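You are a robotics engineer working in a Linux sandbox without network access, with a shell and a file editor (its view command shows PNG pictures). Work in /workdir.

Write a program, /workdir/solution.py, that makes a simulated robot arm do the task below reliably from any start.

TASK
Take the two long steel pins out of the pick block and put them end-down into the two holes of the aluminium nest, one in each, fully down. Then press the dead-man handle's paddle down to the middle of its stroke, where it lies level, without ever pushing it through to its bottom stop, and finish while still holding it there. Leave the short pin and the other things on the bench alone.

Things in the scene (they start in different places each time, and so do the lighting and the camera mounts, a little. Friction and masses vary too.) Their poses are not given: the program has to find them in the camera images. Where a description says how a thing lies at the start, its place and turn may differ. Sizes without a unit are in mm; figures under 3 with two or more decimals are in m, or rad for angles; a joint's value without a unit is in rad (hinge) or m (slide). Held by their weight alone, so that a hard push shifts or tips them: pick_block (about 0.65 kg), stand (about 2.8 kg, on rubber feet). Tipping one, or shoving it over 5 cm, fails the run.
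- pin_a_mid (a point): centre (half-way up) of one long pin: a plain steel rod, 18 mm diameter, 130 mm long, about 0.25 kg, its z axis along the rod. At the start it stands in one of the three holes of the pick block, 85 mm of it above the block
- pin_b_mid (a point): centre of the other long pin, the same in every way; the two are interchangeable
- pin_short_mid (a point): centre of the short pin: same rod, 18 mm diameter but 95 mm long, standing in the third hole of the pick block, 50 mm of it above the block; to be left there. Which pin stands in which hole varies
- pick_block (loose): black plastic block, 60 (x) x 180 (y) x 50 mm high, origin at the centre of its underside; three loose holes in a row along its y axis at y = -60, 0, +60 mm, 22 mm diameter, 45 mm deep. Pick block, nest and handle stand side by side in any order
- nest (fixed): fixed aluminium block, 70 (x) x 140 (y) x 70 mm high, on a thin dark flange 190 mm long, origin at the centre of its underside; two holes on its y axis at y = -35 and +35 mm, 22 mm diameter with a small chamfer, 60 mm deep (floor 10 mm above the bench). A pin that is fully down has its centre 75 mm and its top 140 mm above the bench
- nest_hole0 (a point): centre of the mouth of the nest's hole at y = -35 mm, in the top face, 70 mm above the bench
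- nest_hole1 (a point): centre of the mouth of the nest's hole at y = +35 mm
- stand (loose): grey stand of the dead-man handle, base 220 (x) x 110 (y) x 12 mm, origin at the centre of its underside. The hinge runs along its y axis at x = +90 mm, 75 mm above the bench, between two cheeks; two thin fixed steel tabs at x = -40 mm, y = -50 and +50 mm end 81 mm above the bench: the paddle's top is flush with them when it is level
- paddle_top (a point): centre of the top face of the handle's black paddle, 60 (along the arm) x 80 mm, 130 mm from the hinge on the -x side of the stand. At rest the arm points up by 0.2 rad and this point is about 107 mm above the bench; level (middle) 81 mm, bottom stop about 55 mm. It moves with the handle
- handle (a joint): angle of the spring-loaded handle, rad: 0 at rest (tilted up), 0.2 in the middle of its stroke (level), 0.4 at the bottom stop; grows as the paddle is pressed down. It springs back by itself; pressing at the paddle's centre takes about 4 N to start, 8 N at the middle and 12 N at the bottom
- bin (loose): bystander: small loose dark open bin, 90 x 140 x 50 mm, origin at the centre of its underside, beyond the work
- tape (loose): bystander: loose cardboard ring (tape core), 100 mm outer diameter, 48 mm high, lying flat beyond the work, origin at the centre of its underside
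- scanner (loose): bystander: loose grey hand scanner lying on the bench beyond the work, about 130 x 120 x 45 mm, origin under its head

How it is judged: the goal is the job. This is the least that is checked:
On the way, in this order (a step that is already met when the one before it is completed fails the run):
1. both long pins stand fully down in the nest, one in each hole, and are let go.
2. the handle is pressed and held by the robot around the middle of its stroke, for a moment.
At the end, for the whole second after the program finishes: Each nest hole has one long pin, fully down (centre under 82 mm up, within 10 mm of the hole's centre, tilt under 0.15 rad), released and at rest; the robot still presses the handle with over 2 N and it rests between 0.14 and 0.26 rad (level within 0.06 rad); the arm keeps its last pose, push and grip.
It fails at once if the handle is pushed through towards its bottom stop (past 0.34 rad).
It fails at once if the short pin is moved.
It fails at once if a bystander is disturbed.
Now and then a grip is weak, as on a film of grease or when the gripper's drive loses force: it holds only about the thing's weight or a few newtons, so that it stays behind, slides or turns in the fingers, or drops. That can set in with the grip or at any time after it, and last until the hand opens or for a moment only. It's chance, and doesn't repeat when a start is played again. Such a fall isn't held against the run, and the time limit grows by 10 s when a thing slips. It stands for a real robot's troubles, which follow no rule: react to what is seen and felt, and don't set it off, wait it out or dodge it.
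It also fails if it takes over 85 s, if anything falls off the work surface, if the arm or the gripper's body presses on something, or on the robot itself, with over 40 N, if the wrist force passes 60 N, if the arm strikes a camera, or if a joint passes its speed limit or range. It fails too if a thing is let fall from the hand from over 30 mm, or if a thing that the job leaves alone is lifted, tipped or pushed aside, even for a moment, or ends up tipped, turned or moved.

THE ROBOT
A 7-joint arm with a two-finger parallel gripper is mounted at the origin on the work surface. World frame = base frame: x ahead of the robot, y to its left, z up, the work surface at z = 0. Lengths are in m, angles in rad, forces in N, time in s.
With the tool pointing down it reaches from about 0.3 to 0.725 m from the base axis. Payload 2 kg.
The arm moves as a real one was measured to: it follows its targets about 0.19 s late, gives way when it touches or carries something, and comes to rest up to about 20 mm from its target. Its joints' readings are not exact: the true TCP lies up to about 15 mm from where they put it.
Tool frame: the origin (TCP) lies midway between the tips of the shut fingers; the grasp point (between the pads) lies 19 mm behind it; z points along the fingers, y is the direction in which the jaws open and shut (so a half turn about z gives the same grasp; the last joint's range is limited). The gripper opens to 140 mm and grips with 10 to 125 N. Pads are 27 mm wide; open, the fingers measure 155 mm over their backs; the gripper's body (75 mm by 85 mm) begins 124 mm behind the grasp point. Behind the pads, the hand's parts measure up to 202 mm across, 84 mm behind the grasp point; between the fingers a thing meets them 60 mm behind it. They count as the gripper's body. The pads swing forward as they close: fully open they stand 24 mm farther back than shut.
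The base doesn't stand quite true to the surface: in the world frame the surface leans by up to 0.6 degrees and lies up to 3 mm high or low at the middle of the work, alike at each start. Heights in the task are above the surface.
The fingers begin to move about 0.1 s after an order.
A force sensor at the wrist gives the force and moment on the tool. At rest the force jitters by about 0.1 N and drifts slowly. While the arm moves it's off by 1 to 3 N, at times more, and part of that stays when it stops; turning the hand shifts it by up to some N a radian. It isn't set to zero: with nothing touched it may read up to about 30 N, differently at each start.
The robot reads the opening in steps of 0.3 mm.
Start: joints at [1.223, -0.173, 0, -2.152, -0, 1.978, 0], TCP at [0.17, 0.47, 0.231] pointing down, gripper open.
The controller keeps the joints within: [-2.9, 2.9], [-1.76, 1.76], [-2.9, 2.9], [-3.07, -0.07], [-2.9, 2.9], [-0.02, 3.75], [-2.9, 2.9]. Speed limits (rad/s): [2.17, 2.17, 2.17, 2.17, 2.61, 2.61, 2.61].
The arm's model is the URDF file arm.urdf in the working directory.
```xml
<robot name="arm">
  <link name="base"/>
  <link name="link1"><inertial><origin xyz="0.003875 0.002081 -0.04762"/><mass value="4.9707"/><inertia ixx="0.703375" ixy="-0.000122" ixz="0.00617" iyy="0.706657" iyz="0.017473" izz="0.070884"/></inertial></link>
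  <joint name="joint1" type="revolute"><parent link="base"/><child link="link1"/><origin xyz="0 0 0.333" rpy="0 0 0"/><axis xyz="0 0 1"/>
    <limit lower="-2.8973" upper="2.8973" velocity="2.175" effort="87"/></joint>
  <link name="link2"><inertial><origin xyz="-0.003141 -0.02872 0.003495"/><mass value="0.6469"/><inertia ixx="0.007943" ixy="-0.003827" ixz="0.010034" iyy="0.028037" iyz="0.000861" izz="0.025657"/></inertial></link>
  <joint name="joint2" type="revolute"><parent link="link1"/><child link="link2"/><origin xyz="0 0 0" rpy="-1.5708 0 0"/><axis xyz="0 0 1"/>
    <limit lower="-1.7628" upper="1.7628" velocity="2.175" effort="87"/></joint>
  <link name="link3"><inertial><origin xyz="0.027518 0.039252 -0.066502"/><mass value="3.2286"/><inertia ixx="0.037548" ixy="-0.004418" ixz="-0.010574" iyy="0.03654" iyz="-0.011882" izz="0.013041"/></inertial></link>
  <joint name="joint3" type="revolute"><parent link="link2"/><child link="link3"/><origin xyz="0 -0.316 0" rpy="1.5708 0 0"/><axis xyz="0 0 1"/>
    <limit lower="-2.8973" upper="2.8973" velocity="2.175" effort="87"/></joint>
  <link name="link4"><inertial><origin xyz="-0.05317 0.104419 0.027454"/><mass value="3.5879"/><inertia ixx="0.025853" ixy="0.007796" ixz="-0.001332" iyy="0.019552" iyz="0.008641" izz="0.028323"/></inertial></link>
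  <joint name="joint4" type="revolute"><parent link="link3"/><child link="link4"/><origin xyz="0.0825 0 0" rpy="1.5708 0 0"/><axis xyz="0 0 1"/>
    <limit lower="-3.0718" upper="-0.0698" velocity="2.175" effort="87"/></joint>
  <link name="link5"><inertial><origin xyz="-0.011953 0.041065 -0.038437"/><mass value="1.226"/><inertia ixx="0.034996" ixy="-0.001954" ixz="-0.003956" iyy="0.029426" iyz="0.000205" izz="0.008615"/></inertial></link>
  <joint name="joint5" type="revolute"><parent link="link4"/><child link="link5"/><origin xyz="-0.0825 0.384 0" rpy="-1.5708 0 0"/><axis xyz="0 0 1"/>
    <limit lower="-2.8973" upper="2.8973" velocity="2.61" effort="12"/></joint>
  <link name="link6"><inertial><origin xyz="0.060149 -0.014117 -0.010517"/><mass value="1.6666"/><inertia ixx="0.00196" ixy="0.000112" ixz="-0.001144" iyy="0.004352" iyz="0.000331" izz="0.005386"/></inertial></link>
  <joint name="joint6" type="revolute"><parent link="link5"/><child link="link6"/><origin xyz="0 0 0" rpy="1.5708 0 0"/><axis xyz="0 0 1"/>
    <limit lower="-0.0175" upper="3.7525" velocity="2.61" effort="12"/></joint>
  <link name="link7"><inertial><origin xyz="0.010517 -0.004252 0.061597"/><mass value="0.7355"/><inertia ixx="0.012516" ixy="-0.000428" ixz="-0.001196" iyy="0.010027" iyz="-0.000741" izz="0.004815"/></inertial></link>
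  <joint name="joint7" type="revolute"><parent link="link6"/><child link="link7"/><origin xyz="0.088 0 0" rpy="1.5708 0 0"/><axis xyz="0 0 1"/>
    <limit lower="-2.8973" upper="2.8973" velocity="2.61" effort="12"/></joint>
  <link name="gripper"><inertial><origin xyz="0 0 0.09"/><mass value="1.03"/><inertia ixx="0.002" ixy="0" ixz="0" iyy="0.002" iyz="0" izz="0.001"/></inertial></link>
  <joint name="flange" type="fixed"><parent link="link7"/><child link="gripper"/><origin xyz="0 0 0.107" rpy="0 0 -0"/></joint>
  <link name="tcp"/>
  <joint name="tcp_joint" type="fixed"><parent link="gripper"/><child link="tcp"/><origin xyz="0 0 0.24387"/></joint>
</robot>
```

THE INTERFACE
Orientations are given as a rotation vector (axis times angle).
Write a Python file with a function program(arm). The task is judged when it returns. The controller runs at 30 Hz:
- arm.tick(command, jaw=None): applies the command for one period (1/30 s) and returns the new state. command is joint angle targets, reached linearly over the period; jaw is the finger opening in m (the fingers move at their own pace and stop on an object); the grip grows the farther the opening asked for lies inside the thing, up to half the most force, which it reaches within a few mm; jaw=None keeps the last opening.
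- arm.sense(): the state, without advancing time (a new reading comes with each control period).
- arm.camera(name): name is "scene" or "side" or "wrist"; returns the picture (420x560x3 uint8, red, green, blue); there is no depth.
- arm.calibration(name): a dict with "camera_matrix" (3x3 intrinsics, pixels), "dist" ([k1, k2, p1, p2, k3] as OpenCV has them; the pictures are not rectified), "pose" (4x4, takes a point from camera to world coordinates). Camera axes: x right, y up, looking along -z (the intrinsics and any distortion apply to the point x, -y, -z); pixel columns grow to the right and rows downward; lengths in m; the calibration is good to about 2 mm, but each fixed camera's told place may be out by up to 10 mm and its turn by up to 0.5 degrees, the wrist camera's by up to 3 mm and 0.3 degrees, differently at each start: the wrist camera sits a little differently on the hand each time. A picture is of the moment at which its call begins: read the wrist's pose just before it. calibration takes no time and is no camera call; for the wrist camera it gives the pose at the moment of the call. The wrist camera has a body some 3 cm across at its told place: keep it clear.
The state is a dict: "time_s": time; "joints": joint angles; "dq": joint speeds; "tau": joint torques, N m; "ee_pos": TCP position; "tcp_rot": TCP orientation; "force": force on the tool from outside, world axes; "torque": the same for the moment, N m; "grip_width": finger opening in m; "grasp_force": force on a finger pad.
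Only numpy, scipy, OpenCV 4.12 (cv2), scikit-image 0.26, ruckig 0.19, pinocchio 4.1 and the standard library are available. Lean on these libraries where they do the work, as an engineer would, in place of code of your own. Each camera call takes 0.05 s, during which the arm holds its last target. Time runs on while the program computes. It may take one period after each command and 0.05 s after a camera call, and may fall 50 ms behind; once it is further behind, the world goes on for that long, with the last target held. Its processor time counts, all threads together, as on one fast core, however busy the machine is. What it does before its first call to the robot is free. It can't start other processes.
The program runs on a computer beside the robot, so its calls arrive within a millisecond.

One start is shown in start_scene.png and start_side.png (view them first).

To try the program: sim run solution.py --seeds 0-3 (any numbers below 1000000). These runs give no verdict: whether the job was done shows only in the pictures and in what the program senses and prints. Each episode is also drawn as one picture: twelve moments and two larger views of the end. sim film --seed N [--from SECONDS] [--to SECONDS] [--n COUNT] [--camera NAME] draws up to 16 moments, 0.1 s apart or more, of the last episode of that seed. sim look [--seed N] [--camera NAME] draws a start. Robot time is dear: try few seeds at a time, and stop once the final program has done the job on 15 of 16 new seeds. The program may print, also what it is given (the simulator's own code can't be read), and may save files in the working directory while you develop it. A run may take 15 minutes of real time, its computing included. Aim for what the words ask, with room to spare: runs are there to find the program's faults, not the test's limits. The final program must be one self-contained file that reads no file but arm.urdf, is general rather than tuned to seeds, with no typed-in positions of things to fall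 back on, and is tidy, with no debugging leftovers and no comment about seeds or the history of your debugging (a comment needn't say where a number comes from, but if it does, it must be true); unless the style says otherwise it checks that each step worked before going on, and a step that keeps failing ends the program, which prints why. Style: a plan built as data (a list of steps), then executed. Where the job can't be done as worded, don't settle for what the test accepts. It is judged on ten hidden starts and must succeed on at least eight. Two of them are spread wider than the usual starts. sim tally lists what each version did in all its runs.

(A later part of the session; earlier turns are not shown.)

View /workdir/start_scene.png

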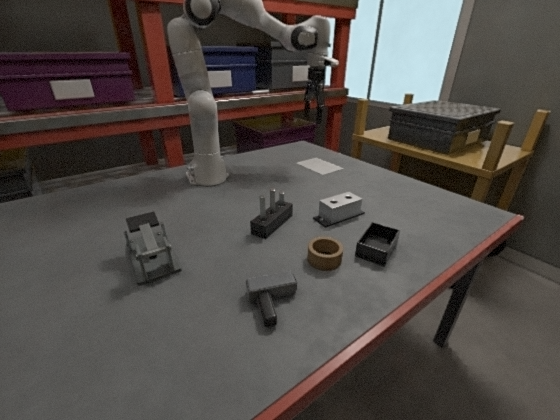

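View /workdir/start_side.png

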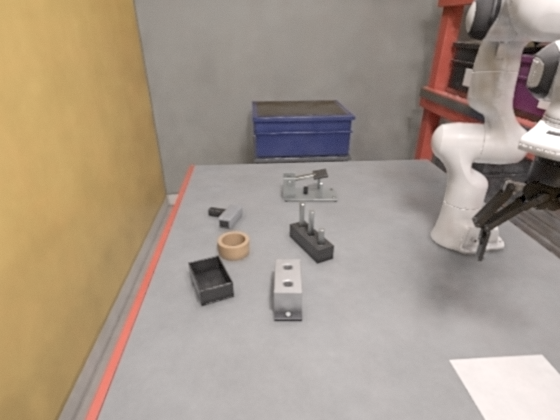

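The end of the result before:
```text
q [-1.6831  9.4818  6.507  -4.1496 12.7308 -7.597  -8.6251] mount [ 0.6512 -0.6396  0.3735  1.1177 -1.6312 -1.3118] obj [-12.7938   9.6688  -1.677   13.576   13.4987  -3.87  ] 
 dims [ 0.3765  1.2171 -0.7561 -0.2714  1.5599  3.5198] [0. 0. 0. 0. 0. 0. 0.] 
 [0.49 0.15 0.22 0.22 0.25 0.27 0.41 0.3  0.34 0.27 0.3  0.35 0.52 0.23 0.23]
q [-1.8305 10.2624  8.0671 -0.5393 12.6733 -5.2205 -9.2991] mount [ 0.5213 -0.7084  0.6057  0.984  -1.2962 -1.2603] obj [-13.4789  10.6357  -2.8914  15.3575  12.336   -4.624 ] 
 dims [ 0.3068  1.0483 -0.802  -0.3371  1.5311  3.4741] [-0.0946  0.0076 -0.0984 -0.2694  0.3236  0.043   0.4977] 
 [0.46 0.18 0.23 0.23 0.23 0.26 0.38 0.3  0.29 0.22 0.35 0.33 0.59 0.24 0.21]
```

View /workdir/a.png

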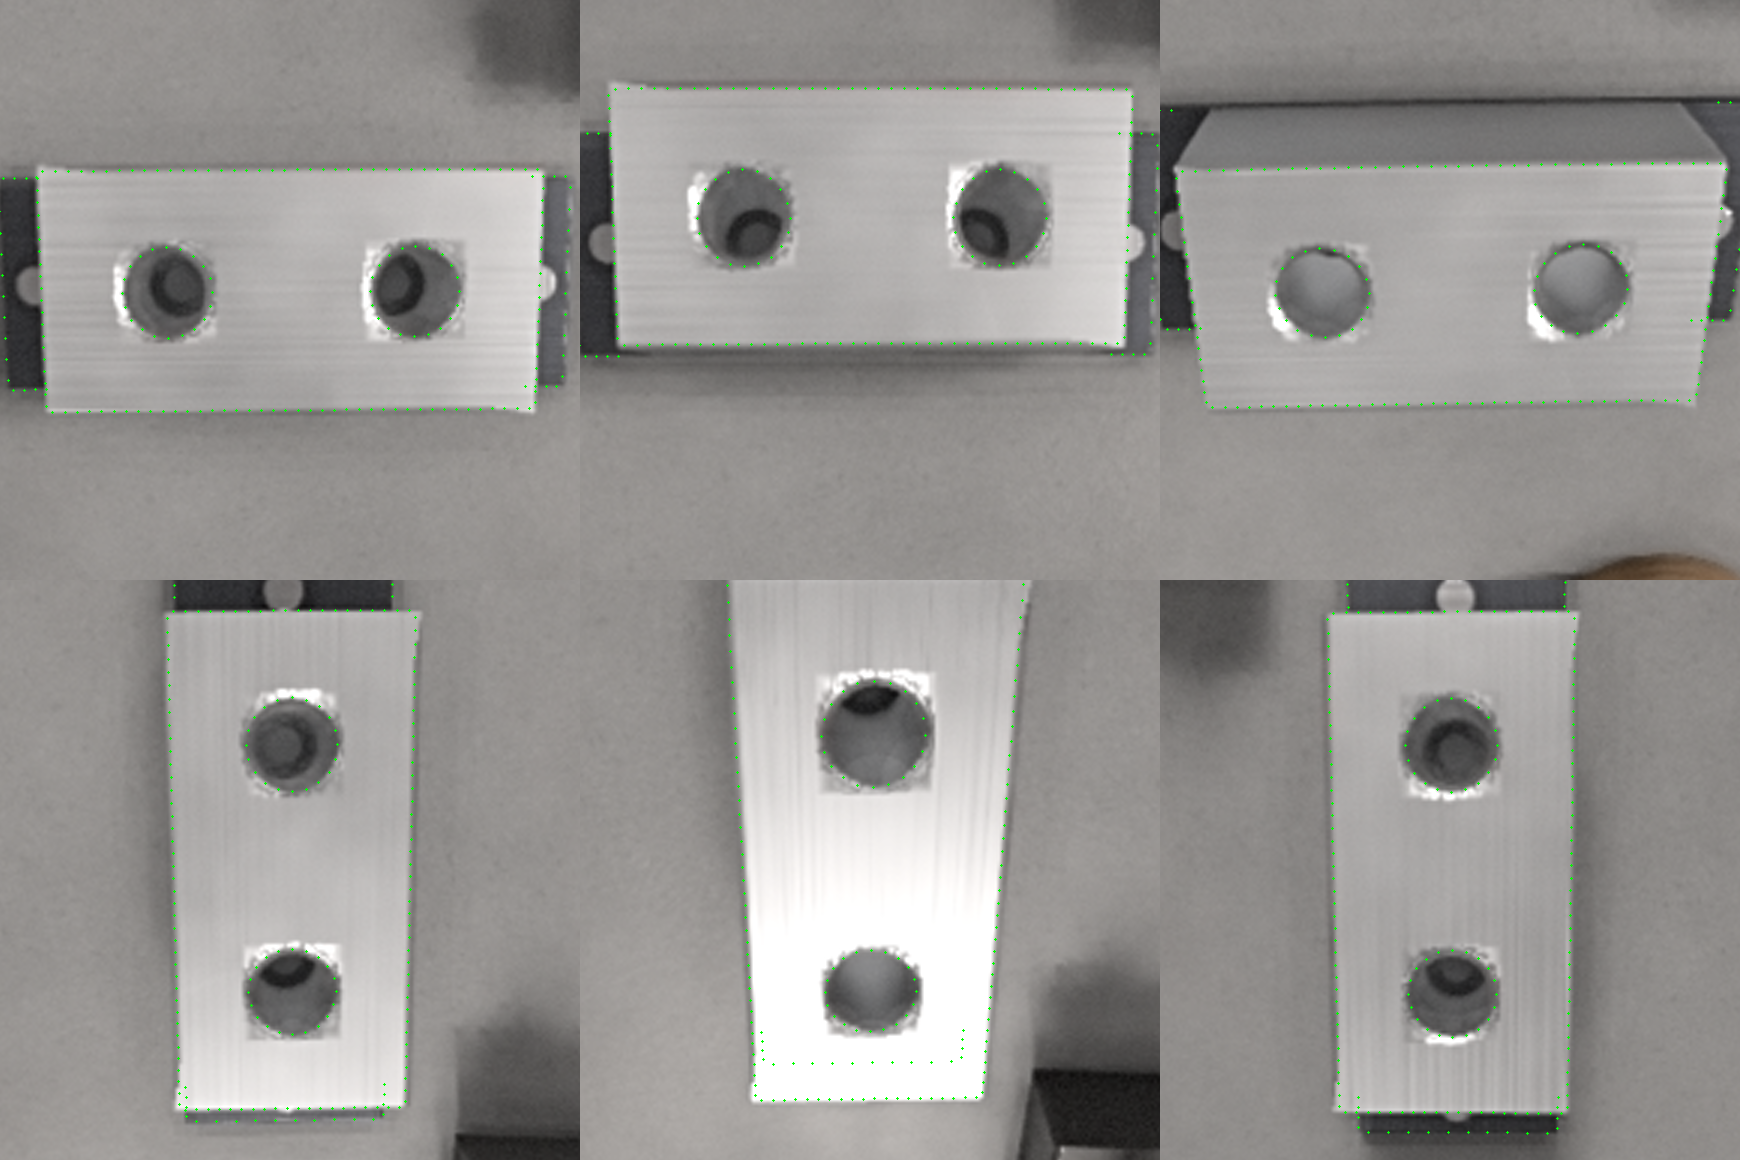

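```bash
cd /workdir; cat > solution.py <<'E'
"""Move the two long pins from the pick block into the nest, then hold the dead-man paddle level.

The wrist camera finds the fixtures by their edges. The same edges calibrate the joint readings
and the camera's seat on the hand. The job is the list of steps made by build_plan().
"""
from dataclasses import dataclass
from typing import Callable

import cv2
import numpy as np
import pinocchio as pin
import ruckig

DT = 1 / 30

PIN_RADIUS, PIN_LENGTH = 0.009, 0.130
LONG_TOP, SHORT_TOP = 0.135, 0.100          # height of a pin's top in the pick block
BLOCK_HOLES = (-0.06, 0.0, 0.06)
NEST_HOLES = (-0.035, 0.035)
NEST_TOP, SEATED_TOP = 0.070, 0.140
LEVEL = 0.2                                 # handle angle in the middle of its stroke

GRIP_DEPTH = 0.058                          # fingertips below the top of a held pin
JAW_OPEN, JAW_NARROW, JAW_GRIP = 0.14, 0.046, 0.008
CLEAR = 0.155                               # whatever is above this height clears the fixtures


class StepFailed(Exception):
    pass


def require(condition, reason):
    if not condition:
        raise StepFailed(reason)


# ---------------------------------------------------------------- geometry

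def frame(position=(0, 0, 0), rotvec=(0, 0, 0)):
    T = np.eye(4)
    T[:3, :3] = pin.exp3(np.asarray(rotvec, float))
    T[:3, 3] = position
    return T


def apply(T, points):
    return np.asarray(points) @ T[:3, :3].T + T[:3, 3]


def flat(x, y, yaw):
    return frame((x, y, 0), (0, 0, yaw))


def tool_frame(pose):
    """pose is (x, y, z, yaw, pitch); with no pitch the fingers point straight down."""
    return frame(pose[:3], (0, 0, pose[3])) @ frame(rotvec=(np.pi, 0, 0)) @ frame(rotvec=(0, pose[4], 0))


def heading(vector):
    return np.arctan2(vector[1], vector[0])


# An edge is sampled as rows of (point, tangent).

def segment(a, b, step=0.005):
    a, b = np.array(a, float), np.array(b, float)
    length = np.linalg.norm(b - a)
    n = max(2, round(length / step))
    return np.hstack([a + (np.arange(n)[:, None] + 0.5) / n * (b - a), np.tile((b - a) / length, (n, 1))])


def rectangle(lx, ly, z, step=0.005):
    c = [(lx / 2, ly / 2, z), (-lx / 2, ly / 2, z), (-lx / 2, -ly / 2, z), (lx / 2, -ly / 2, z)]
    return np.vstack([segment(c[i - 1], c[i], step) for i in range(4)])


def circle(y, z, radius, n=20):
    a = np.arange(n) * 2 * np.pi / n
    return np.c_[radius * np.cos(a), y + radius * np.sin(a), np.full(n, z), -np.sin(a), np.cos(a), np.zeros(n)]


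def moved(T, edges):
    return np.hstack([apply(T, edges[:, :3]), edges[:, 3:] @ T[:3, :3].T])


class Shape:
    """The edges of a thing, and the boxes (low, high) of it that can hide them."""

    def __init__(self, edges, boxes=()):
        self.edges, self.boxes = np.vstack(edges), boxes

    def seen_from(self, eye):
        p = self.edges[:, :3]
        seen = np.ones(len(p), bool)
        for box in self.boxes:
            t = (np.array(box)[:, None] - p) / (eye - p + 1e-12)
            seen &= np.maximum(t.min(0).max(1), 0.003) >= t.max(0).min(1)
        return self.edges[seen]


def paddle_frame(angle):
    """The centre of the paddle's top in the stand's frame."""
    return frame((0.09, 0, 0.075), (0, LEVEL - angle, 0)) @ frame((-0.13, 0, 0.006))


NEST = Shape([rectangle(0.0674, 0.141, NEST_TOP), *[circle(y, NEST_TOP, 0.0127) for y in NEST_HOLES],
              *[segment((-0.035, y, 0.01), (0.035, y, 0.01)) for y in (-0.095, 0.095)]],
             [((-0.0337, -0.0705, 0), (0.0337, 0.0705, NEST_TOP))])
BLOCK = Shape([rectangle(0.06, 0.18, 0.05), rectangle(0.06, 0.18, 0, 0.015)], [((-0.03, -0.09, 0), (0.03, 0.09, 0.05))])
BLOCK_AND_PINS = Shape([BLOCK.edges, *[circle(y, z, PIN_RADIUS) for y in BLOCK_HOLES for z in (LONG_TOP, SHORT_TOP)]])
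PADDLE = Shape([rectangle(0.06, 0.08, 0, 0.003), *[segment((0.03, y, 0), (0.12, y, 0)) for y in (-0.012, 0.012)]])
STAND = Shape([moved(paddle_frame(0), PADDLE.edges), rectangle(0.22, 0.11, 0.012, 0.012)],
              [((-0.066, -0.04, 0.095), (-0.007, 0.04, 0.1))])
PIN_END = Shape([circle(0, 0, PIN_RADIUS, 32)])
OPEN_FINGERTIPS = Shape([edge for s in (-1, 1) for edge in (
    segment((-0.0135, s * 0.0718, -0.024), (-0.0135, s * 0.0763, -0.024), 0.0003),
    segment((-0.011, s * 0.0708, -0.024), (0.011, s * 0.0708, -0.024), 0.001))])
FIXTURES = {"nest": NEST, "stand": STAND, "block": BLOCK}


# ---------------------------------------------------------------- pictures

# The part of the wrist picture that the hand covers, in pixels.
OPEN_HAND = [(0, 420), (0, 285), (50, 262), (90, 258), (130, 222), (166, 222), (168, 285), (140, 328), (200, 380),
             (365, 380), (420, 332), (391, 285), (393, 222), (430, 222), (475, 272), (560, 282), (560, 420)]
NARROW_HAND = [(0, 420), (0, 380), (140, 255), (185, 235), (215, 208), (255, 208), (260, 188), (300, 188), (305, 208),
               (345, 208), (375, 245), (420, 255), (560, 380), (560, 420)]


class View:
    """One picture. pose takes camera points (x right, y down, z ahead) to the world."""

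    def __init__(self, image, calibration, state):
        self.image = cv2.GaussianBlur(image.astype(np.float32), (0, 0), 0.6)
        self.K, self.k1 = calibration["camera_matrix"], calibration["dist"][0]
        self.pose = calibration["pose"] @ np.diag([1.0, -1, -1, 1])
        self.joints = state["joints"]
        self.hand = frame(state["ee_pos"], state["tcp_rot"])
        self.seat = np.linalg.inv(self.hand) @ self.pose
        self.whole = np.zeros(image.shape[:2], np.uint8)
        self.whole[3:-3, 3:-3] = 1
        outline = OPEN_HAND if state["grip_width"] > 0.1 else NARROW_HAND
        self.free = cv2.fillPoly(self.whole.copy(), [np.array(outline)], 0)

    def project(self, points):
        c = (np.asarray(points) - self.pose[:3, 3]) @ self.pose[:3, :3]
        xy = np.clip(c[..., :2] / np.maximum(c[..., 2:], 1e-3), -1.5, 1.5)
        return xy * (1 + self.k1 * (xy ** 2).sum(-1, keepdims=True)) * np.diag(self.K)[:2] + self.K[:2, 2]

    @staticmethod
    def sample(array, pixels):
        pixels = pixels.astype(np.float32)
        return cv2.remap(array, pixels[..., 0], pixels[..., 1], cv2.INTER_LINEAR)

    def match(self, shape, T, reach, masked=True):
        """Look for each visible edge point of the shape at T, up to reach pixels to either side."""
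        edges = shape.seen_from(apply(np.linalg.inv(T), self.pose[:3, 3]))
        world = moved(T, edges)
        p = self.project(world[:, :3])
        t = self.project(world[:, :3] + 1e-4 * world[:, 3:]) - p
        normal = np.c_[-t[:, 1], t[:, 0]] / (np.linalg.norm(t, axis=1, keepdims=True) + 1e-12)
        s = np.arange(-reach - 1, reach + 1.01, 0.5)
        pixels = p[:, None] + s[:, None] * normal[:, None]
        free = self.sample(self.free if masked else self.whole, pixels).all(1)
        profile = self.sample(self.image, pixels)
        strength = np.sqrt(((profile[:, 2:] - profile[:, :-2]) ** 2).mean(2))
        inner = strength[:, 1:-1]
        peaks = inner * ((inner >= strength[:, :-2]) & (inner >= strength[:, 2:]))
        rows, k = np.arange(len(p)), (np.sqrt(peaks) * np.exp(-0.5 * (s[2:-2] / reach) ** 2)).argmax(1)
        a, b, c = (strength[rows, k + i] for i in range(3))
        offset = np.clip(s[k + 2] + 0.25 * (a - c) / np.minimum(a - 2 * b + c, -1e-6), -reach, reach)
        weight = np.clip((peaks[rows, k] - 2) / 6, 0, 1)
        return Match(self, *(x[free] for x in (edges[:, :3], p + offset[:, None] * normal, normal, weight)))


@dataclass
class Match:
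    view: View
    points: np.ndarray
    found: np.ndarray
    normal: np.ndarray
    weight: np.ndarray

    def misfit(self, T):
        return ((self.view.project(apply(T, self.points)) - self.found) * self.normal).sum(1)


def adjust(misfit, weight, x, prior, spread, tolerance, rounds=4):
    """Robust Gauss-Newton steps on x, which is drawn towards prior within spread."""
    for _ in range(rounds):
        r = misfit(x)
        J = np.array([(misfit(x + 1e-3 * d) - r) * 1e3 for d in np.diag(spread)]).T
        w = weight / (1 + (r / tolerance) ** 2)
        x = x - spread * np.linalg.solve(J.T @ (w[:, None] * J) + np.eye(len(x)), J.T @ (w * r) + (x - prior) / spread)
    return x


def fit(views, shape, place, spread, reaches=(8, 5, 3, 2), masked=True):
    """Fit the shape at place(x), from x = 0. Returns x and the share of its edges that were found."""
    spread = np.array(spread, float)
    x = np.zeros(len(spread))
    for reach in reaches:
        matches = [view.match(shape, place(x), reach, masked) for view in views]
        weight = np.concatenate([m.weight for m in matches])
        if len(weight) < 12:
            return 0 * x, 0.0

        def misfit(x):
            T = place(x)
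            return np.concatenate([m.misfit(T) for m in matches])

        x = adjust(misfit, weight, x, 0, spread, 0.25 * reach)
    return x, float(np.mean(weight * (np.abs(misfit(x)) < 1.0)))


CELL, MARGIN = 0.003, 45
GRID = np.stack(np.meshgrid(np.arange(0.1, 0.95, CELL), np.arange(-0.75, 0.75, CELL)), -1)


def edge_field(views, z):
    """Edge directions (as doubled angles) on the plane at height z, averaged over the views."""
    points = np.dstack([GRID, np.full(GRID.shape[:2], z)])
    total, count = 0, 0
    for view in views:
        pixels = view.project(points)
        plan = view.sample(cv2.GaussianBlur(view.image.mean(2), (0, 0), 0.8), pixels)
        free = cv2.erode(view.sample(view.free, pixels), np.ones((3, 3)))
        g = cv2.Sobel(plan, -1, 1, 0) + 1j * cv2.Sobel(plan, -1, 0, 1)
        total = total + free * g ** 2 / (np.abs(g) ** 2 + 40 ** 2)
        count = count + free
    field = total / np.maximum(count, 1.0)
    return [cv2.GaussianBlur(part.astype(np.float32), (0, 0), 0.7) for part in (field.real, field.imag)]


def search(views, shape, turn, taken):
    """The best (x, y, yaw) of a shape on the bench, away from the places already taken, and its score."""
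    edges = shape.edges[::2]
    levels = np.round(edges[:, 2] / 0.012)
    fields = {k: edge_field(views, edges[levels == k, 2].mean()) for k in set(levels)}
    places = GRID[MARGIN:-MARGIN, MARGIN:-MARGIN]
    h, w = places.shape[:2]
    vacant = np.ones((h, w), np.float32)
    for other in taken:
        vacant[np.linalg.norm(places - other[:2], axis=2) < 0.07] = 0
    best = (0.0, np.zeros(3))
    for yaw in np.arange(0, turn, 0.08):
        score = np.zeros((h, w), np.float32)
        for edge, level in zip(moved(flat(0, 0, yaw), edges), levels):
            i, j = MARGIN + round(edge[1] / CELL), MARGIN + round(edge[0] / CELL)
            angle = 2 * heading(edge[3:])
            for part, gain in zip(fields[level], (-np.cos(angle), -np.sin(angle))):
                cv2.scaleAdd(part[i:i + h, j:j + w], gain / len(edges), score, score)
        _, peak, _, (j, i) = cv2.minMaxLoc(score * vacant)
        if peak > best[0]:
            best = (peak, np.r_[places[i, j], yaw])
    return best[1], best[0]


# ---------------------------------------------------------------- the arm

# The arm acts like a spring and damper towards its target, with dry friction in the joints.
# These figures were fitted to recordings of its joint angles and torques.
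JOINT_STIFFNESS = np.diag([40.0, 30, 50, 25, 35, 25, 10])
JOINT_DAMPING = np.diag([4.0, 6, 5, 5, 3, 2, 1])
FLANGE_STIFFNESS = np.diag([400.0] * 3 + [15.0] * 3)
FLANGE_DAMPING = np.diag([37.0] * 3 + [2.0] * 3)
FRICTION = np.array([0.93, 1.07, 0.68, 0.95, 0.82, 0.72, 0.53])
TORQUE_BIAS = np.array([-0.07, -1.69, 0.46, 1.05, -0.05, -0.19, 0.0])
JOINT_SPEED = 1.4


class Robot:
    """Straight-line moves of the tool, with the arm's lag and friction compensated."""

    def __init__(self, arm):
        self.model = pin.buildModelFromUrdf("arm.urdf")
        self.data = self.model.createData()
        self.tcp, self.flange = self.model.getFrameId("tcp"), self.model.getFrameId("gripper")
        self.arm = arm
        self.state = arm.sense()
        self.path = [self.state["joints"].copy()] * 5       # the latest joint references
        self.offsets = np.zeros(7)                          # true joint angles minus their readings
        self.applied_offsets = np.zeros(7)
        self.integral, self.slide = np.zeros(7), np.zeros(7)
        self.load = 0.0                                     # expected downward force on the tool
        self.jaw = JAW_OPEN
        self.forces = [self.state["force"]] * 6
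        T = self.hand()
        self.pose = np.r_[T[:3, 3], heading(T[:, 0]), 0.0]

    def forward(self, q):
        pin.framesForwardKinematics(self.model, self.data, q)
        return self.data.oMf[self.tcp].homogeneous

    def hand(self):
        return self.forward(self.state["joints"] + self.offsets)

    def force(self, samples=2):
        return np.mean(self.forces[-samples:], axis=0)

    def jacobian(self, q, frame_id):
        return pin.computeFrameJacobian(self.model, self.data, q, frame_id, pin.LOCAL_WORLD_ALIGNED)

    def solve(self, pose, q, rounds=3):
        """Inverse kinematics from q, with the third joint kept near zero."""
        goal = tool_frame(pose)
        for _ in range(rounds):
            T = self.forward(q)
            error = np.r_[goal[:3, 3] - T[:3, 3], pin.log3(goal[:3, :3] @ T[:3, :3].T), -0.05 * q[2]]
            J = np.vstack([self.jacobian(q, self.tcp), 0.05 * np.eye(7)[2]])
            q = q + np.linalg.solve(J.T @ J + 1e-5 * np.eye(7), J.T @ error)
        return q

    def trace(self, poses, steps=20):
        """Joint angles along straight lines through the poses, or None if the arm cannot follow them."""
        joints = [self.path[-1] + self.applied_offsets]
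        for start, goal in zip([self.pose, *poses], poses):
            for pose in np.linspace(start, goal, steps + 1)[1:]:
                q = self.solve(pose, joints[-1], 4)
                inside = (q > self.model.lowerPositionLimit + 0.12).all() and (q < self.model.upperPositionLimit - 0.12).all()
                if not inside or q[3] > -0.7 or np.abs(self.forward(q) - tool_frame(pose)).max() > 0.002:
                    return None
                joints.append(q)
        return np.array(joints)

    def tick(self):
        self.applied_offsets += np.clip(0.2 * (self.offsets - self.applied_offsets), -0.001, 0.001)
        reference = self.solve(self.pose, self.path[-1] + self.applied_offsets) - self.applied_offsets
        path = self.path = self.path[1:] + [reference]
        q = self.state["joints"]
        accel = (path[4] - 2 * path[3] + path[2]) / DT ** 2
        speed = (path[4] - path[3]) / DT + accel * DT / 2
        error = 0.6 * path[1] + 0.4 * path[0] - q           # an order takes 3.4 periods to show
        error_rate = (path[1] - path[0]) / DT - self.state["dq"]
        J = self.jacobian(q, self.flange)
        stiffness = JOINT_STIFFNESS + J.T @ FLANGE_STIFFNESS @ J
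        damping = JOINT_DAMPING + J.T @ FLANGE_DAMPING @ J
        self.slide += 0.55 * (np.clip(speed / 0.006 + (error + 0.09 * error_rate) / 0.001, -1, 1) - self.slide)
        self.integral = np.clip(self.integral + 2.5 * DT * stiffness @ np.clip(error, -0.003, 0.003), -5, 5)
        torque = (pin.crba(self.model, self.data, q) @ accel + damping @ speed + TORQUE_BIAS
                  + 0.92 * FRICTION * self.slide + self.integral + self.load * self.jacobian(q, self.tcp)[2])
        self.state = self.arm.tick(reference + 0.45 * error + np.linalg.solve(stiffness, torque), self.jaw)
        self.forces = self.forces[1:] + [self.state["force"]]

    def wait(self, seconds):
        for _ in range(round(seconds / DT)):
            self.tick()

    def settle(self, tolerance=0.0006, timeout=0.9):
        """Wait until the tool rests at its reference."""
        self.wait(0.2)
        for _ in range(round(timeout / DT)):
            if np.linalg.norm(self.hand()[:3, 3] - self.pose[:3]) < tolerance and np.abs(self.state["dq"]).max() < 0.01:
                return
            self.tick()

    def set_jaw(self, width):
        """Order an opening and wait until the fingers have stopped."""
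        self.jaw = width
        self.wait(0.2)
        for _ in range(30):
            before = self.state["grip_width"]
            self.tick()
            if abs(self.state["grip_width"] - before) < 0.0005:
                return

    def move(self, goal, speed=0.45, accel=1.0, until=None):
        """Move in a straight line. Returns True if until() cut the move short (meant for slow moves)."""
        start, goal = self.pose.copy(), np.array(goal, float)
        joints = self.trace([goal])
        require(joints is not None, f"the arm cannot reach {np.round(goal, 3)}")
        length = max(np.linalg.norm(goal[:3] - start[:3]), 0.25 * np.linalg.norm(goal[3:] - start[3:]), 1e-6)
        turning = np.abs(np.diff(joints[1:], axis=0)).max() * (len(joints) - 1) / length + 1e-9
        accel = min(accel, 3 * JOINT_SPEED / turning)
        spec, profile = ruckig.InputParameter(1), ruckig.Trajectory(1)
        spec.target_position = [length]
        spec.max_velocity, spec.max_acceleration, spec.max_jerk = [min(speed, JOINT_SPEED / turning)], [accel], [5 * accel]
        ruckig.Ruckig(1).calculate(spec, profile)
        for t in np.arange(DT, profile.duration + DT, DT):
            self.pose = start + (goal - start) * profile.at_time(min(t, profile.duration))[0][0] / length
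            self.tick()
            if until and until():
                return True
        return False

    def move_z(self, z, **options):
        return self.move(np.r_[self.pose[:2], z, self.pose[3:]], **options)

    def yaw_along(self, direction, position):
        """Of the two yaws that lay the tool's x axis along direction, the handier one at position."""
        wrist = self.pose[3] - heading(self.pose)
        turn = (heading(direction) - heading(position)) % np.pi
        options = [t for t in (turn, turn - np.pi) if abs(t) < 2.4]
        return heading(position) + min(options, key=lambda t: abs(t - wrist))


# ---------------------------------------------------------------- the map

class Map:
    """Joint offsets, camera seat, bench plane and fixture poses, fitted together to all sightings."""

    SPREAD = np.r_[[0.01] * 7, [0.002] * 3, [0.003] * 3, 0.002, 0.007, 0.007, [0.05] * 9]

    def __init__(self, robot):
        self.robot = robot
        self.x, self.prior = np.zeros(len(self.SPREAD)), np.zeros(len(self.SPREAD))
        self.sightings = []

    @staticmethod
    def slot(name):
        first = 16 + 3 * list(FIXTURES).index(name)
        return slice(first, first + 3)

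    def put(self, name, pose):
        self.x[self.slot(name)] = self.prior[self.slot(name)] = pose

    def bench(self, x=None):
        x = self.x if x is None else x
        return frame((0.55, 0, x[13]), (x[14], x[15], 0)) @ frame((-0.55, 0, 0))

    def frame_of(self, name, x=None):
        return self.bench(x) @ flat(*(self.x if x is None else x)[self.slot(name)])

    def correct(self, view, x=None):
        x = self.x if x is None else x
        view.hand = self.robot.forward(view.joints + x[:7])
        view.pose = view.hand @ view.seat @ frame(x[7:10], x[10:13])
        return view

    def sight(self, view, name):
        """Record the edges of a fixture, or of the fingers, if the view shows them well."""
        self.correct(view)
        on_hand = name == "fingers"
        shape, T = (OPEN_FINGERTIPS, view.hand) if on_hand else (FIXTURES[name], self.frame_of(name))

        def place(x):
            return T @ frame(x[:3], (0, 0, x[3]))

        spread = (0.003, 0.003, 0.003, 0.005) if on_hand else (0.01, 0.01, 0.005, 0.05)
        x, quality = fit([view], shape, place, spread, (10, 7, 4, 2, 2), masked=not on_hand)
        match = view.match(shape, place(x), 2, masked=not on_hand)
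        good = quality > 0.5 and len(match.points) > 50
        print("  sight", name, np.round(x * 1e3, 1), round(quality, 2), len(match.points))
        if good:
            self.sightings.append((name, match))
        return good

    def refine(self):
        views = {match.view for _, match in self.sightings}

        def misfit(x):
            for view in views:
                self.correct(view, x)
            frames = {name: self.frame_of(name, x) for name in FIXTURES}
            return np.concatenate([m.misfit(frames.get(name, m.view.hand)) for name, m in self.sightings])

        weight = np.concatenate([match.weight for _, match in self.sightings])
        for tolerance in (3.0, 0.7):
            self.x = adjust(misfit, 0.3 * weight, self.x, self.prior, self.SPREAD, tolerance, rounds=3)
        r = misfit(self.x)
        print("  refine", np.round(self.x[:16] * 1e3, 1), np.round(self.x[16:], 4), np.median(abs(r)).round(2))
        self.robot.offsets = self.x[:7].copy()


# ---------------------------------------------------------------- the job

class Job:
    def __init__(self, arm):
        self.arm = arm
        self.robot = Robot(arm)
        self.map = Map(self.robot)
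        self.long_pins = []

    def look(self):
        self.robot.settle()
        calibration = self.arm.calibration("wrist")
        return self.map.correct(View(self.arm.camera("wrist"), calibration, self.robot.state))

    def travel(self, position, yaw, pitch=0.0):
        robot = self.robot
        if robot.pose[2] < CLEAR:
            robot.move_z(CLEAR + 0.005)
        robot.move((*position, yaw, pitch))

    def pin_top(self, views, T, spread=(0.002, 0.002, 0.001), reaches=(6, 4, 2, 2), masked=True):
        x, quality = fit(views, PIN_END, lambda x: T @ frame(x), spread, reaches, masked)
        print("  pin top", np.round(x * 1e3, 1), round(quality, 2))
        return apply(T, x), quality

    def survey(self):
        self.map.sight(self.look(), "fingers")
        views = []
        for bearing in (0.6, 0.2, -0.2, -0.6):
            self.travel((0.57 * np.cos(bearing), 0.57 * np.sin(bearing), 0.34), bearing, 0.08)
            views.append(self.look())
        taken = []
        for name, shape, turn in (("nest", NEST, np.pi), ("stand", STAND, 2 * np.pi), ("block", BLOCK_AND_PINS, np.pi)):
            pose, score = search([self.map.correct(v) for v in views], shape, turn, taken)
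            print("  search", name, pose, score)
            self.map.put(name, pose)
            require(any([self.map.sight(view, name) for view in views]), f"the {name} was not found")
            self.map.refine()
            taken.append(pose)
        block = self.map.frame_of("block")
        lean = [self.pin_top(views, block @ frame((0, y, SHORT_TOP)), reaches=(3, 2))[1]
                - self.pin_top(views, block @ frame((0, y, LONG_TOP)), reaches=(3, 2))[1] for y in BLOCK_HOLES]
        self.long_pins = [y for y, shortness in zip(BLOCK_HOLES, lean) if shortness < 0]
        require(len(self.long_pins) == 2, "the long pins could not be told from the short one")

    def inspect(self, name):
        T = self.map.frame_of(name)
        yaw = self.robot.yaw_along(T[:, 1], T[:, 3])
        self.robot.jaw = JAW_OPEN
        self.travel(apply(T, (0, 0, 0.18)), yaw)
        require(self.map.sight(self.look(), name), f"the {name} is not where it was seen")
        self.map.refine()

    def pick(self, index):
        robot = self.robot
        block = self.map.frame_of("block")
        expected = block @ frame((0, self.long_pins[index], LONG_TOP))
        yaw = robot.yaw_along(block[:, 1], expected[:, 3])
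        robot.jaw = JAW_NARROW
        self.travel(apply(expected, (0, 0, 0.025)), yaw)
        top, quality = self.pin_top([self.look()], expected, masked=False)
        robot.move((*top[:2], top[2] - GRIP_DEPTH, yaw, 0), speed=0.15)
        view = self.look()
        top, quality = self.pin_top([view], frame(top), masked=False)
        print("  in hand before", apply(np.linalg.inv(view.hand), top) * 1e3, robot.force(6))
        robot.set_jaw(JAW_GRIP)
        robot.wait(0.15)
        view = self.look()
        self.held, quality = self.pin_top([view], frame(top), masked=False)
        self.held = apply(np.linalg.inv(view.hand), self.held)
        print("  in hand", self.held * 1e3, robot.force(6), robot.state["grip_width"], robot.state["grasp_force"])
        robot.load = 2.5
        robot.move_z(robot.pose[2] + 0.055, speed=0.1)
        robot.move_z(CLEAR + PIN_LENGTH - GRIP_DEPTH)
        view = self.look()
        self.pin_top([view], view.hand @ frame(self.held), masked=False)
        print("  lifted", robot.force(6), robot.state["grip_width"], robot.state["grasp_force"])

    def insert(self, index):
        robot = self.robot
        nest = self.map.frame_of("nest")
        yaw = robot.yaw_along(nest[:, 1], nest[:, 3])
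        y = NEST_HOLES[index]
        mouth = apply(nest, (0, y, NEST_TOP))
        tip = tool_frame((0, 0, 0, yaw, 0))[:3, :3] @ (self.held + (0, 0, PIN_LENGTH))
        robot.move((*(mouth - tip)[:2], robot.pose[2], yaw, 0))
        robot.move((*(mouth - tip + (0, 0, 0.012)), yaw, 0), speed=0.2)
        view = self.look()
        self.pin_top([view], view.hand @ frame(self.held), masked=False)
        x, quality = fit([view], NEST, lambda x: nest @ flat(*x), (0.002, 0.002, 0.005), (5, 3, 2))
        print("  nest", x * 1e3, quality, robot.force(6), robot.state["grip_width"], robot.state["grasp_force"])
        mouth = apply(nest @ flat(*x), (0, y, NEST_TOP))
        tare = robot.force(6)
        hit = lambda: robot.force()[2] - tare[2] > 6
        a = robot.move((*(mouth - tip - (0, 0, 0.008)), yaw, 0), speed=0.03, until=hit)
        a = a or robot.move_z(robot.pose[2] - 0.044, speed=0.07, until=hit)
        a = a or robot.move_z(robot.pose[2] - 0.014, speed=0.02, until=hit)
        print("  depth", a, (mouth - tip - robot.hand()[:3, 3]) * 1e3, robot.force() - tare)
        robot.pose[2] = robot.hand()[2, 3]
        robot.load = 0
        robot.wait(0.1)
        robot.set_jaw(JAW_NARROW)
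        robot.move_z(CLEAR + 0.01, speed=0.2)
        self.pin_top([self.look()], nest @ frame((0, y, SEATED_TOP)), masked=False)

    def press(self):
        robot = self.robot
        stand = self.map.frame_of("stand")
        level = apply(stand @ paddle_frame(LEVEL), (0.002, 0, 0))
        robot.jaw = 0.0
        robot.move((*level[:2], level[2] + 0.04, robot.pose[3], 0), speed=0.2)
        self.look()
        tare = robot.force(6)
        robot.move_z(level[2], speed=0.03)
        robot.wait(0.5)
        view = self.look()
        x, quality = fit([view], PADDLE, lambda x: stand @ paddle_frame(LEVEL + x[0]), (0.05,))
        print("  press", x, quality, robot.force(6) - tare, (robot.hand()[:3, 3] - level) * 1e3)


def program(arm):
    np.set_printoptions(precision=3, suppress=True, linewidth=200)
    job = Job(arm)
    for action, *args in [(job.survey,), (job.inspect, "nest"), (job.inspect, "block"), (job.pick, 0), (job.insert, 0),
                          (job.pick, 1), (job.insert, 1), (job.inspect, "stand"), (job.press,)]:
        print(round(job.robot.state["time_s"], 1), action.__name__, args)
        action(*args)
E
cat > dev/go.sh <<'E'
#!/bin/bash
# usage: go.sh tag seeds [extra dev file]: runs solution.py under a recorder
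cd /workdir
{ cat solution.py dev/rec.py; [ -n "$3" ] && cat $3; cat <<F

_program=program
def program(arm):
    rec=Rec(arm)
    try: _program(rec)
    finally: rec.save('$1')
F
} > dev/run_dev.py
sim run dev/run_dev.py --seeds $2
E
chmod +x dev/go.sh; dev/go.sh r1 0-1
```

```text
seed 0: ran (47.04 s, 1.21 s of it while the program computed)
  peaks (forces smoothed over 0.04 s; joint_speed as a share of its limit): {'wrist_N': 11.55, 'joint_speed': 0.53}
  printed:
    0.0 survey []
      sight fingers [ 0.9  0.4 -1.3 -3.1] 1.0 74
      search nest [ 0.661 -0.066  0.16 ] 0.4755667746067047
      sight nest [  4.3   6.6  -0.4 -11.4] 0.66 23
      sight nest [-0.7  3.4 10.2  2.4] 0.91 121
      sight nest [-4.5 -0.8  7.9  7.9] 0.79 150
      sight nest [-7.9 -2.2 -0.6 17.5] 0.86 134
      refine [ -0.    3.1  -0.9  -5.5  11.6 -12.   -2.1   0.1  -0.9   1.    1.6   1.5   1.7  -0.7  -4.8  -2.8] [ 0.646 -0.058  0.158  0.     0.     0.     0.     0.     0.   ] 0.2
      search stand [0.556 0.15  6.   ] 0.49808424711227417
      sight stand [-3.5  0.5 -1.6  9.9] 0.7 178
      sight stand [-1.4  2.  -3.9 16.6] 0.88 179
      sight stand [-0.8  3.4 -4.5 17. ] 0.65 178
      sight stand [0. 0. 0. 0.] 0.0 9
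      refine [ -0.9   3.   -2.2  -2.3  14.3 -12.7  -8.1  -0.1  -0.8   0.9   2.    2.2   1.5  -1.1  -6.1 -10.4] [ 0.648 -0.057  0.16   0.557  0.152  6.018  0.     0.     0.   ] 0.27
      search block [ 0.496 -0.147  2.72 ] 0.4154393672943115
      sight block [0. 0. 0. 0.] 0.0 11
      sight block [1.6 0.1 5.1 7.2] 0.9 112
      sight block [0.7 1.1 2.8 8.2] 0.95 108
      sight block [0.9 1.3 3.3 8.9] 0.82 112
      refine [ -1.1   3.4  -2.5  -3.7  14.9 -12.1  -9.   -0.1  -0.8   0.9   1.8   2.4   1.5  -0.8  -9.   -7.3] [ 0.647 -0.057  0.159  0.556  0.152  6.019  0.494 -0.148  2.728] 0.27
      pin top [ 0.6 -1.3  0.4] 0.32
      pin top [-0.4 -0.5 -0.1] 0.83
      pin top [-0.2 -0.7  0.2] 0.86
      pin top [ 1.8 -0.9  0.1] 0.31
      pin top [-0.  -1.1 -0.3] 0.34
      pin top [-0.3 -1.  -0.2] 0.86
    7.0 inspect ['nest']
      sight nest [ 1.8 -0.2 -0.2  1.7] 0.84 136
      refine [ -1.3   2.8  -0.8  -7.1  16.8  -9.6 -10.3   0.2  -1.3   1.   -1.    0.5   1.2  -2.5  -8.5  -8.3] [ 0.648 -0.056  0.162  0.556  0.154  6.021  0.495 -0.147  2.73 ] 0.28
    10.2 inspect ['block']
      sight block [ 1.2 -0.4  2.9 -1.9] 0.96 96
      refine [ -1.4   6.6  -0.3  -1.2  16.5 -12.6 -10.2   0.1  -1.2   1.   -0.1   1.1   1.3  -2.   -9.7  -4.2] [ 0.649 -0.056  0.161  0.556  0.154  6.022  0.495 -0.146  2.73 ] 0.29
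    11.6 pick [0]
      pin top [-0.   0.5 -0.1] 0.44
      pin top [ 0.7 -0.9 -0.1] 0.83
      in hand before [  0.799  -1.038 -57.559] [  2.161   0.262 -12.434]
      pin top [-0.2  0.1 -0.1] 0.81
      in hand [  0.87   -0.293 -57.26 ] [  1.967   0.385 -11.769] 0.016403 61.16312361707969
      pin top [-0.2  1.2  0.3] 0.59
      lifted [  2.097   0.19  -14.897] 0.016403 60.76690689398674
    17.9 insert [0]
      pin top [-0.4  0.2  0. ] 0.77
      nest [ 0.5   -0.213  2.978] 0.9084649682044983 [  4.429   0.219 -14.798] 0.016403 60.73043485986091
      depth True [-0.115  0.064 60.562] [-0.907  0.336  6.446]
      pin top [1.4 0.1 0. ] 0.97
    24.8 pick [1]
      pin top [ 0.5 -0.  -0.2] 0.53
      pin top [ 0.8 -1.7 -0.3] 0.88
      in hand before [  1.316  -1.313 -57.165] [  2.132   0.224 -12.565]
      pin top [-0.5  0.1 -0.3] 0.88
      in hand [  1.41   -0.3   -56.759] [  2.007   0.454 -10.486] 0.016403 61.34046938139363
      pin top [0.2 0.2 0.4] 0.84
      lifted [  2.328   0.158 -15.54 ] 0.016403 60.88763342537277
    32.0 insert [1]
      pin top [-0.1  0.2  0. ] 0.83
      nest [ 0.546 -0.591  0.013] 0.9743589758872986 [  4.427   0.164 -15.682] 0.016403 60.88595273438841
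      depth False [-0.715 -0.131 60.812] [-0.85   0.178  4.806]
      pin top [ 0.6 -0.1 -0.1] 0.99
    39.3 inspect ['stand']
      sight stand [ 0.5  0.2 -0.8 -3.4] 0.81 178
      refine [ -0.9   6.1  -1.4  -1.8  14.2 -12.4  -7.6  -0.2  -1.3   1.1  -0.8   2.4   1.5  -2.4 -10.4  -4.8] [ 0.649 -0.057  0.159  0.557  0.153  6.018  0.495 -0.148  2.728] 0.3
    40.8 press []
      press [0.006] 0.6666666865348816 [-6.62   1.896  8.166] [-4.662 -0.051  3.275]
    saved data/r1_3.895.pkl
seed 1: ran (49.28 s, 1.25 s of it while the program computed)
  peaks (forces smoothed over 0.04 s; joint_speed as a share of its limit): {'wrist_N': 12.37, 'joint_speed': 0.53}
  printed:
    0.0 survey []
      sight fingers [ 0.5  3.2 -1.1 -0.7] 1.0 74
      search nest [ 0.589 -0.408  3.12 ] 0.5947315692901611
      sight nest [0. 0. 0. 0.] 0.0 0
      sight nest [0. 0. 0. 0.] 0.0 0
      sight nest [  1.7 -10.9  18.8 -41.8] 0.93 122
      sight nest [  5.4  -4.2  11.4 -35.2] 0.88 150
      refine [ 1.4  5.6  1.  -9.   7.9 -7.6  1.4  2.7 -0.6  0.8  0.6  2.   0.4  0.2 -0.8 -1.1] [ 0.579 -0.388  3.078  0.     0.     0.     0.     0.     0.   ] 0.23
      search stand [0.589 0.225 5.84 ] 0.44703352451324463
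      sight stand [ -1.8   2.6  -6.9 -30.1] 0.68 151
      sight stand [  0.8   2.1  -5.5 -19.5] 0.83 178
      sight stand [ 1.5 -1.5 -3.  11.6] 0.5 129
      sight stand [0. 0. 0. 0.] 0.0 0
      refine [  2.   -0.2   1.3  -8.3   8.6 -15.1  -1.7   2.6  -0.5   0.8   1.1   2.3   0.3  -0.6 -10.1  -5.8] [ 0.578 -0.386  3.079  0.587  0.227  5.824  0.     0.     0.   ] 0.41
      search block [ 0.583 -0.003  0.32 ] 0.3665013015270233
      sight block [-0.2 -2.1  4.8  8.1] 0.78 66
      sight block [-0.1 -2.   1.7  7.1] 0.87 112
      sight block [-0.2 -0.9  1.5  4. ] 0.73 108
      sight block [ 1.   0.6 -0.2  4.4] 0.8 96
      refine [  1.9  -0.5   1.2  -8.2   8.9 -12.   -1.6   2.6  -0.6   0.8   0.7   2.3   0.3  -0.3 -10.4  -7.3] [ 0.58  -0.387  3.079  0.59   0.227  5.821  0.586 -0.004  0.325] 0.35
      pin top [-0.7  0.6 -0.2] 0.43
      pin top [-0.   0.8  0.1] 0.79
      pin top [-0.9  0.5 -0.5] 0.38
      pin top [0.4 0.3 0.4] 0.86
      pin top [-0.2  0.   0.9] 0.97
      pin top [ 0.4 -0.4  0.4] 0.17
    7.0 inspect ['nest']
      sight nest [-1.9  0.1 -1.  -4.1] 0.81 136
      refine [  2.1   0.5  -1.5  -7.2  11.2 -11.6  -4.4   2.7  -0.9   0.9  -1.2   1.8   0.2  -1.3  -8.7  -8.4] [ 0.581 -0.389  3.077  0.591  0.228  5.82   0.587 -0.004  0.326] 0.35
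    9.9 inspect ['block']
      sight block [-0.2  0.4  2.4  2. ] 0.92 96
      refine [  1.8   1.7  -0.6  -6.3  11.8 -12.5  -5.1   2.7  -1.    0.9  -1.2   1.6   0.1  -1.   -7.6  -8.3] [ 0.582 -0.388  3.078  0.59   0.228  5.822  0.587 -0.004  0.328] 0.35
    11.8 pick [0]
      pin top [-0.1 -0.  -0.1] 0.56
      pin top [ 0.9  0.3 -0.1] 0.81
      in hand before [  0.304  -0.803 -57.447] [-2.936 -4.347 -3.183]
      pin top [-0.8 -0.4 -0.2] 0.72
      in hand [  0.166   0.223 -57.099] [-3.024 -4.281 -1.902] 0.016403 61.00630835461857
      pin top [0.  0.8 0. ] 0.72
      lifted [-2.776 -4.259 -5.073] 0.016403 60.81115404579464
    18.1 insert [0]
      pin top [0.3 0.3 0.1] 0.69
      nest [-0.787  0.124 -0.242] 0.867588222026825 [-2.379 -3.524 -5.169] 0.016403 60.7409231321634
      depth False [-0.436  0.559 59.683] [-1.008  0.547  5.947]
      pin top [-0.5  0.  -0.1] 0.88
    25.5 pick [1]
      pin top [-0.1 -0.1 -0.1] 0.5
      pin top [ 0.8  0.2 -0.1] 0.72
      in hand before [  0.413  -0.867 -57.46 ] [-2.754 -4.293 -3.139]
      pin top [-0.6 -0.5 -0.1] 0.7
      in hand [  0.505   0.224 -57.347] [-3.21  -4.268 -2.095] 0.016403 61.18816325459193
      pin top [-0.1  0.9  0.1] 0.72
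      lifted [-2.87  -4.416 -5.699] 0.016403 60.88117785713621
    32.2 insert [1]
      pin top [-0.1  0.   0.2] 0.81
      nest [-0.248  0.095 -0.418] 0.8160919547080994 [-2.417 -3.507 -5.531] 0.016403 60.75803705638464
      depth False [-0.386  0.576 59.439] [-1.001  0.587  5.947]
      pin top [-0.4 -0.3 -0.1] 1.0
    40.1 inspect ['stand']
      sight stand [ 0.4  0.7 -2.3 -3.8] 0.8 178
      refine [  2.6   0.9  -4.   -6.9  10.1 -10.8  -3.2   2.6  -0.8   0.9  -0.7   2.3   0.2  -1.4  -9.   -6.8] [ 0.581 -0.39   3.074  0.592  0.226  5.816  0.588 -0.006  0.324] 0.35
    43.4 press []
      press [0.014] 0.75 [-6.073  2.746  8.343] [-2.506  0.461  4.452]
    saved data/r1_1.154.pkl
seed 0 drawn, picture: /workdir/pics/film_13_0.png
seed 1 drawn, picture: /workdir/pics/film_13_1.png
2 run
```

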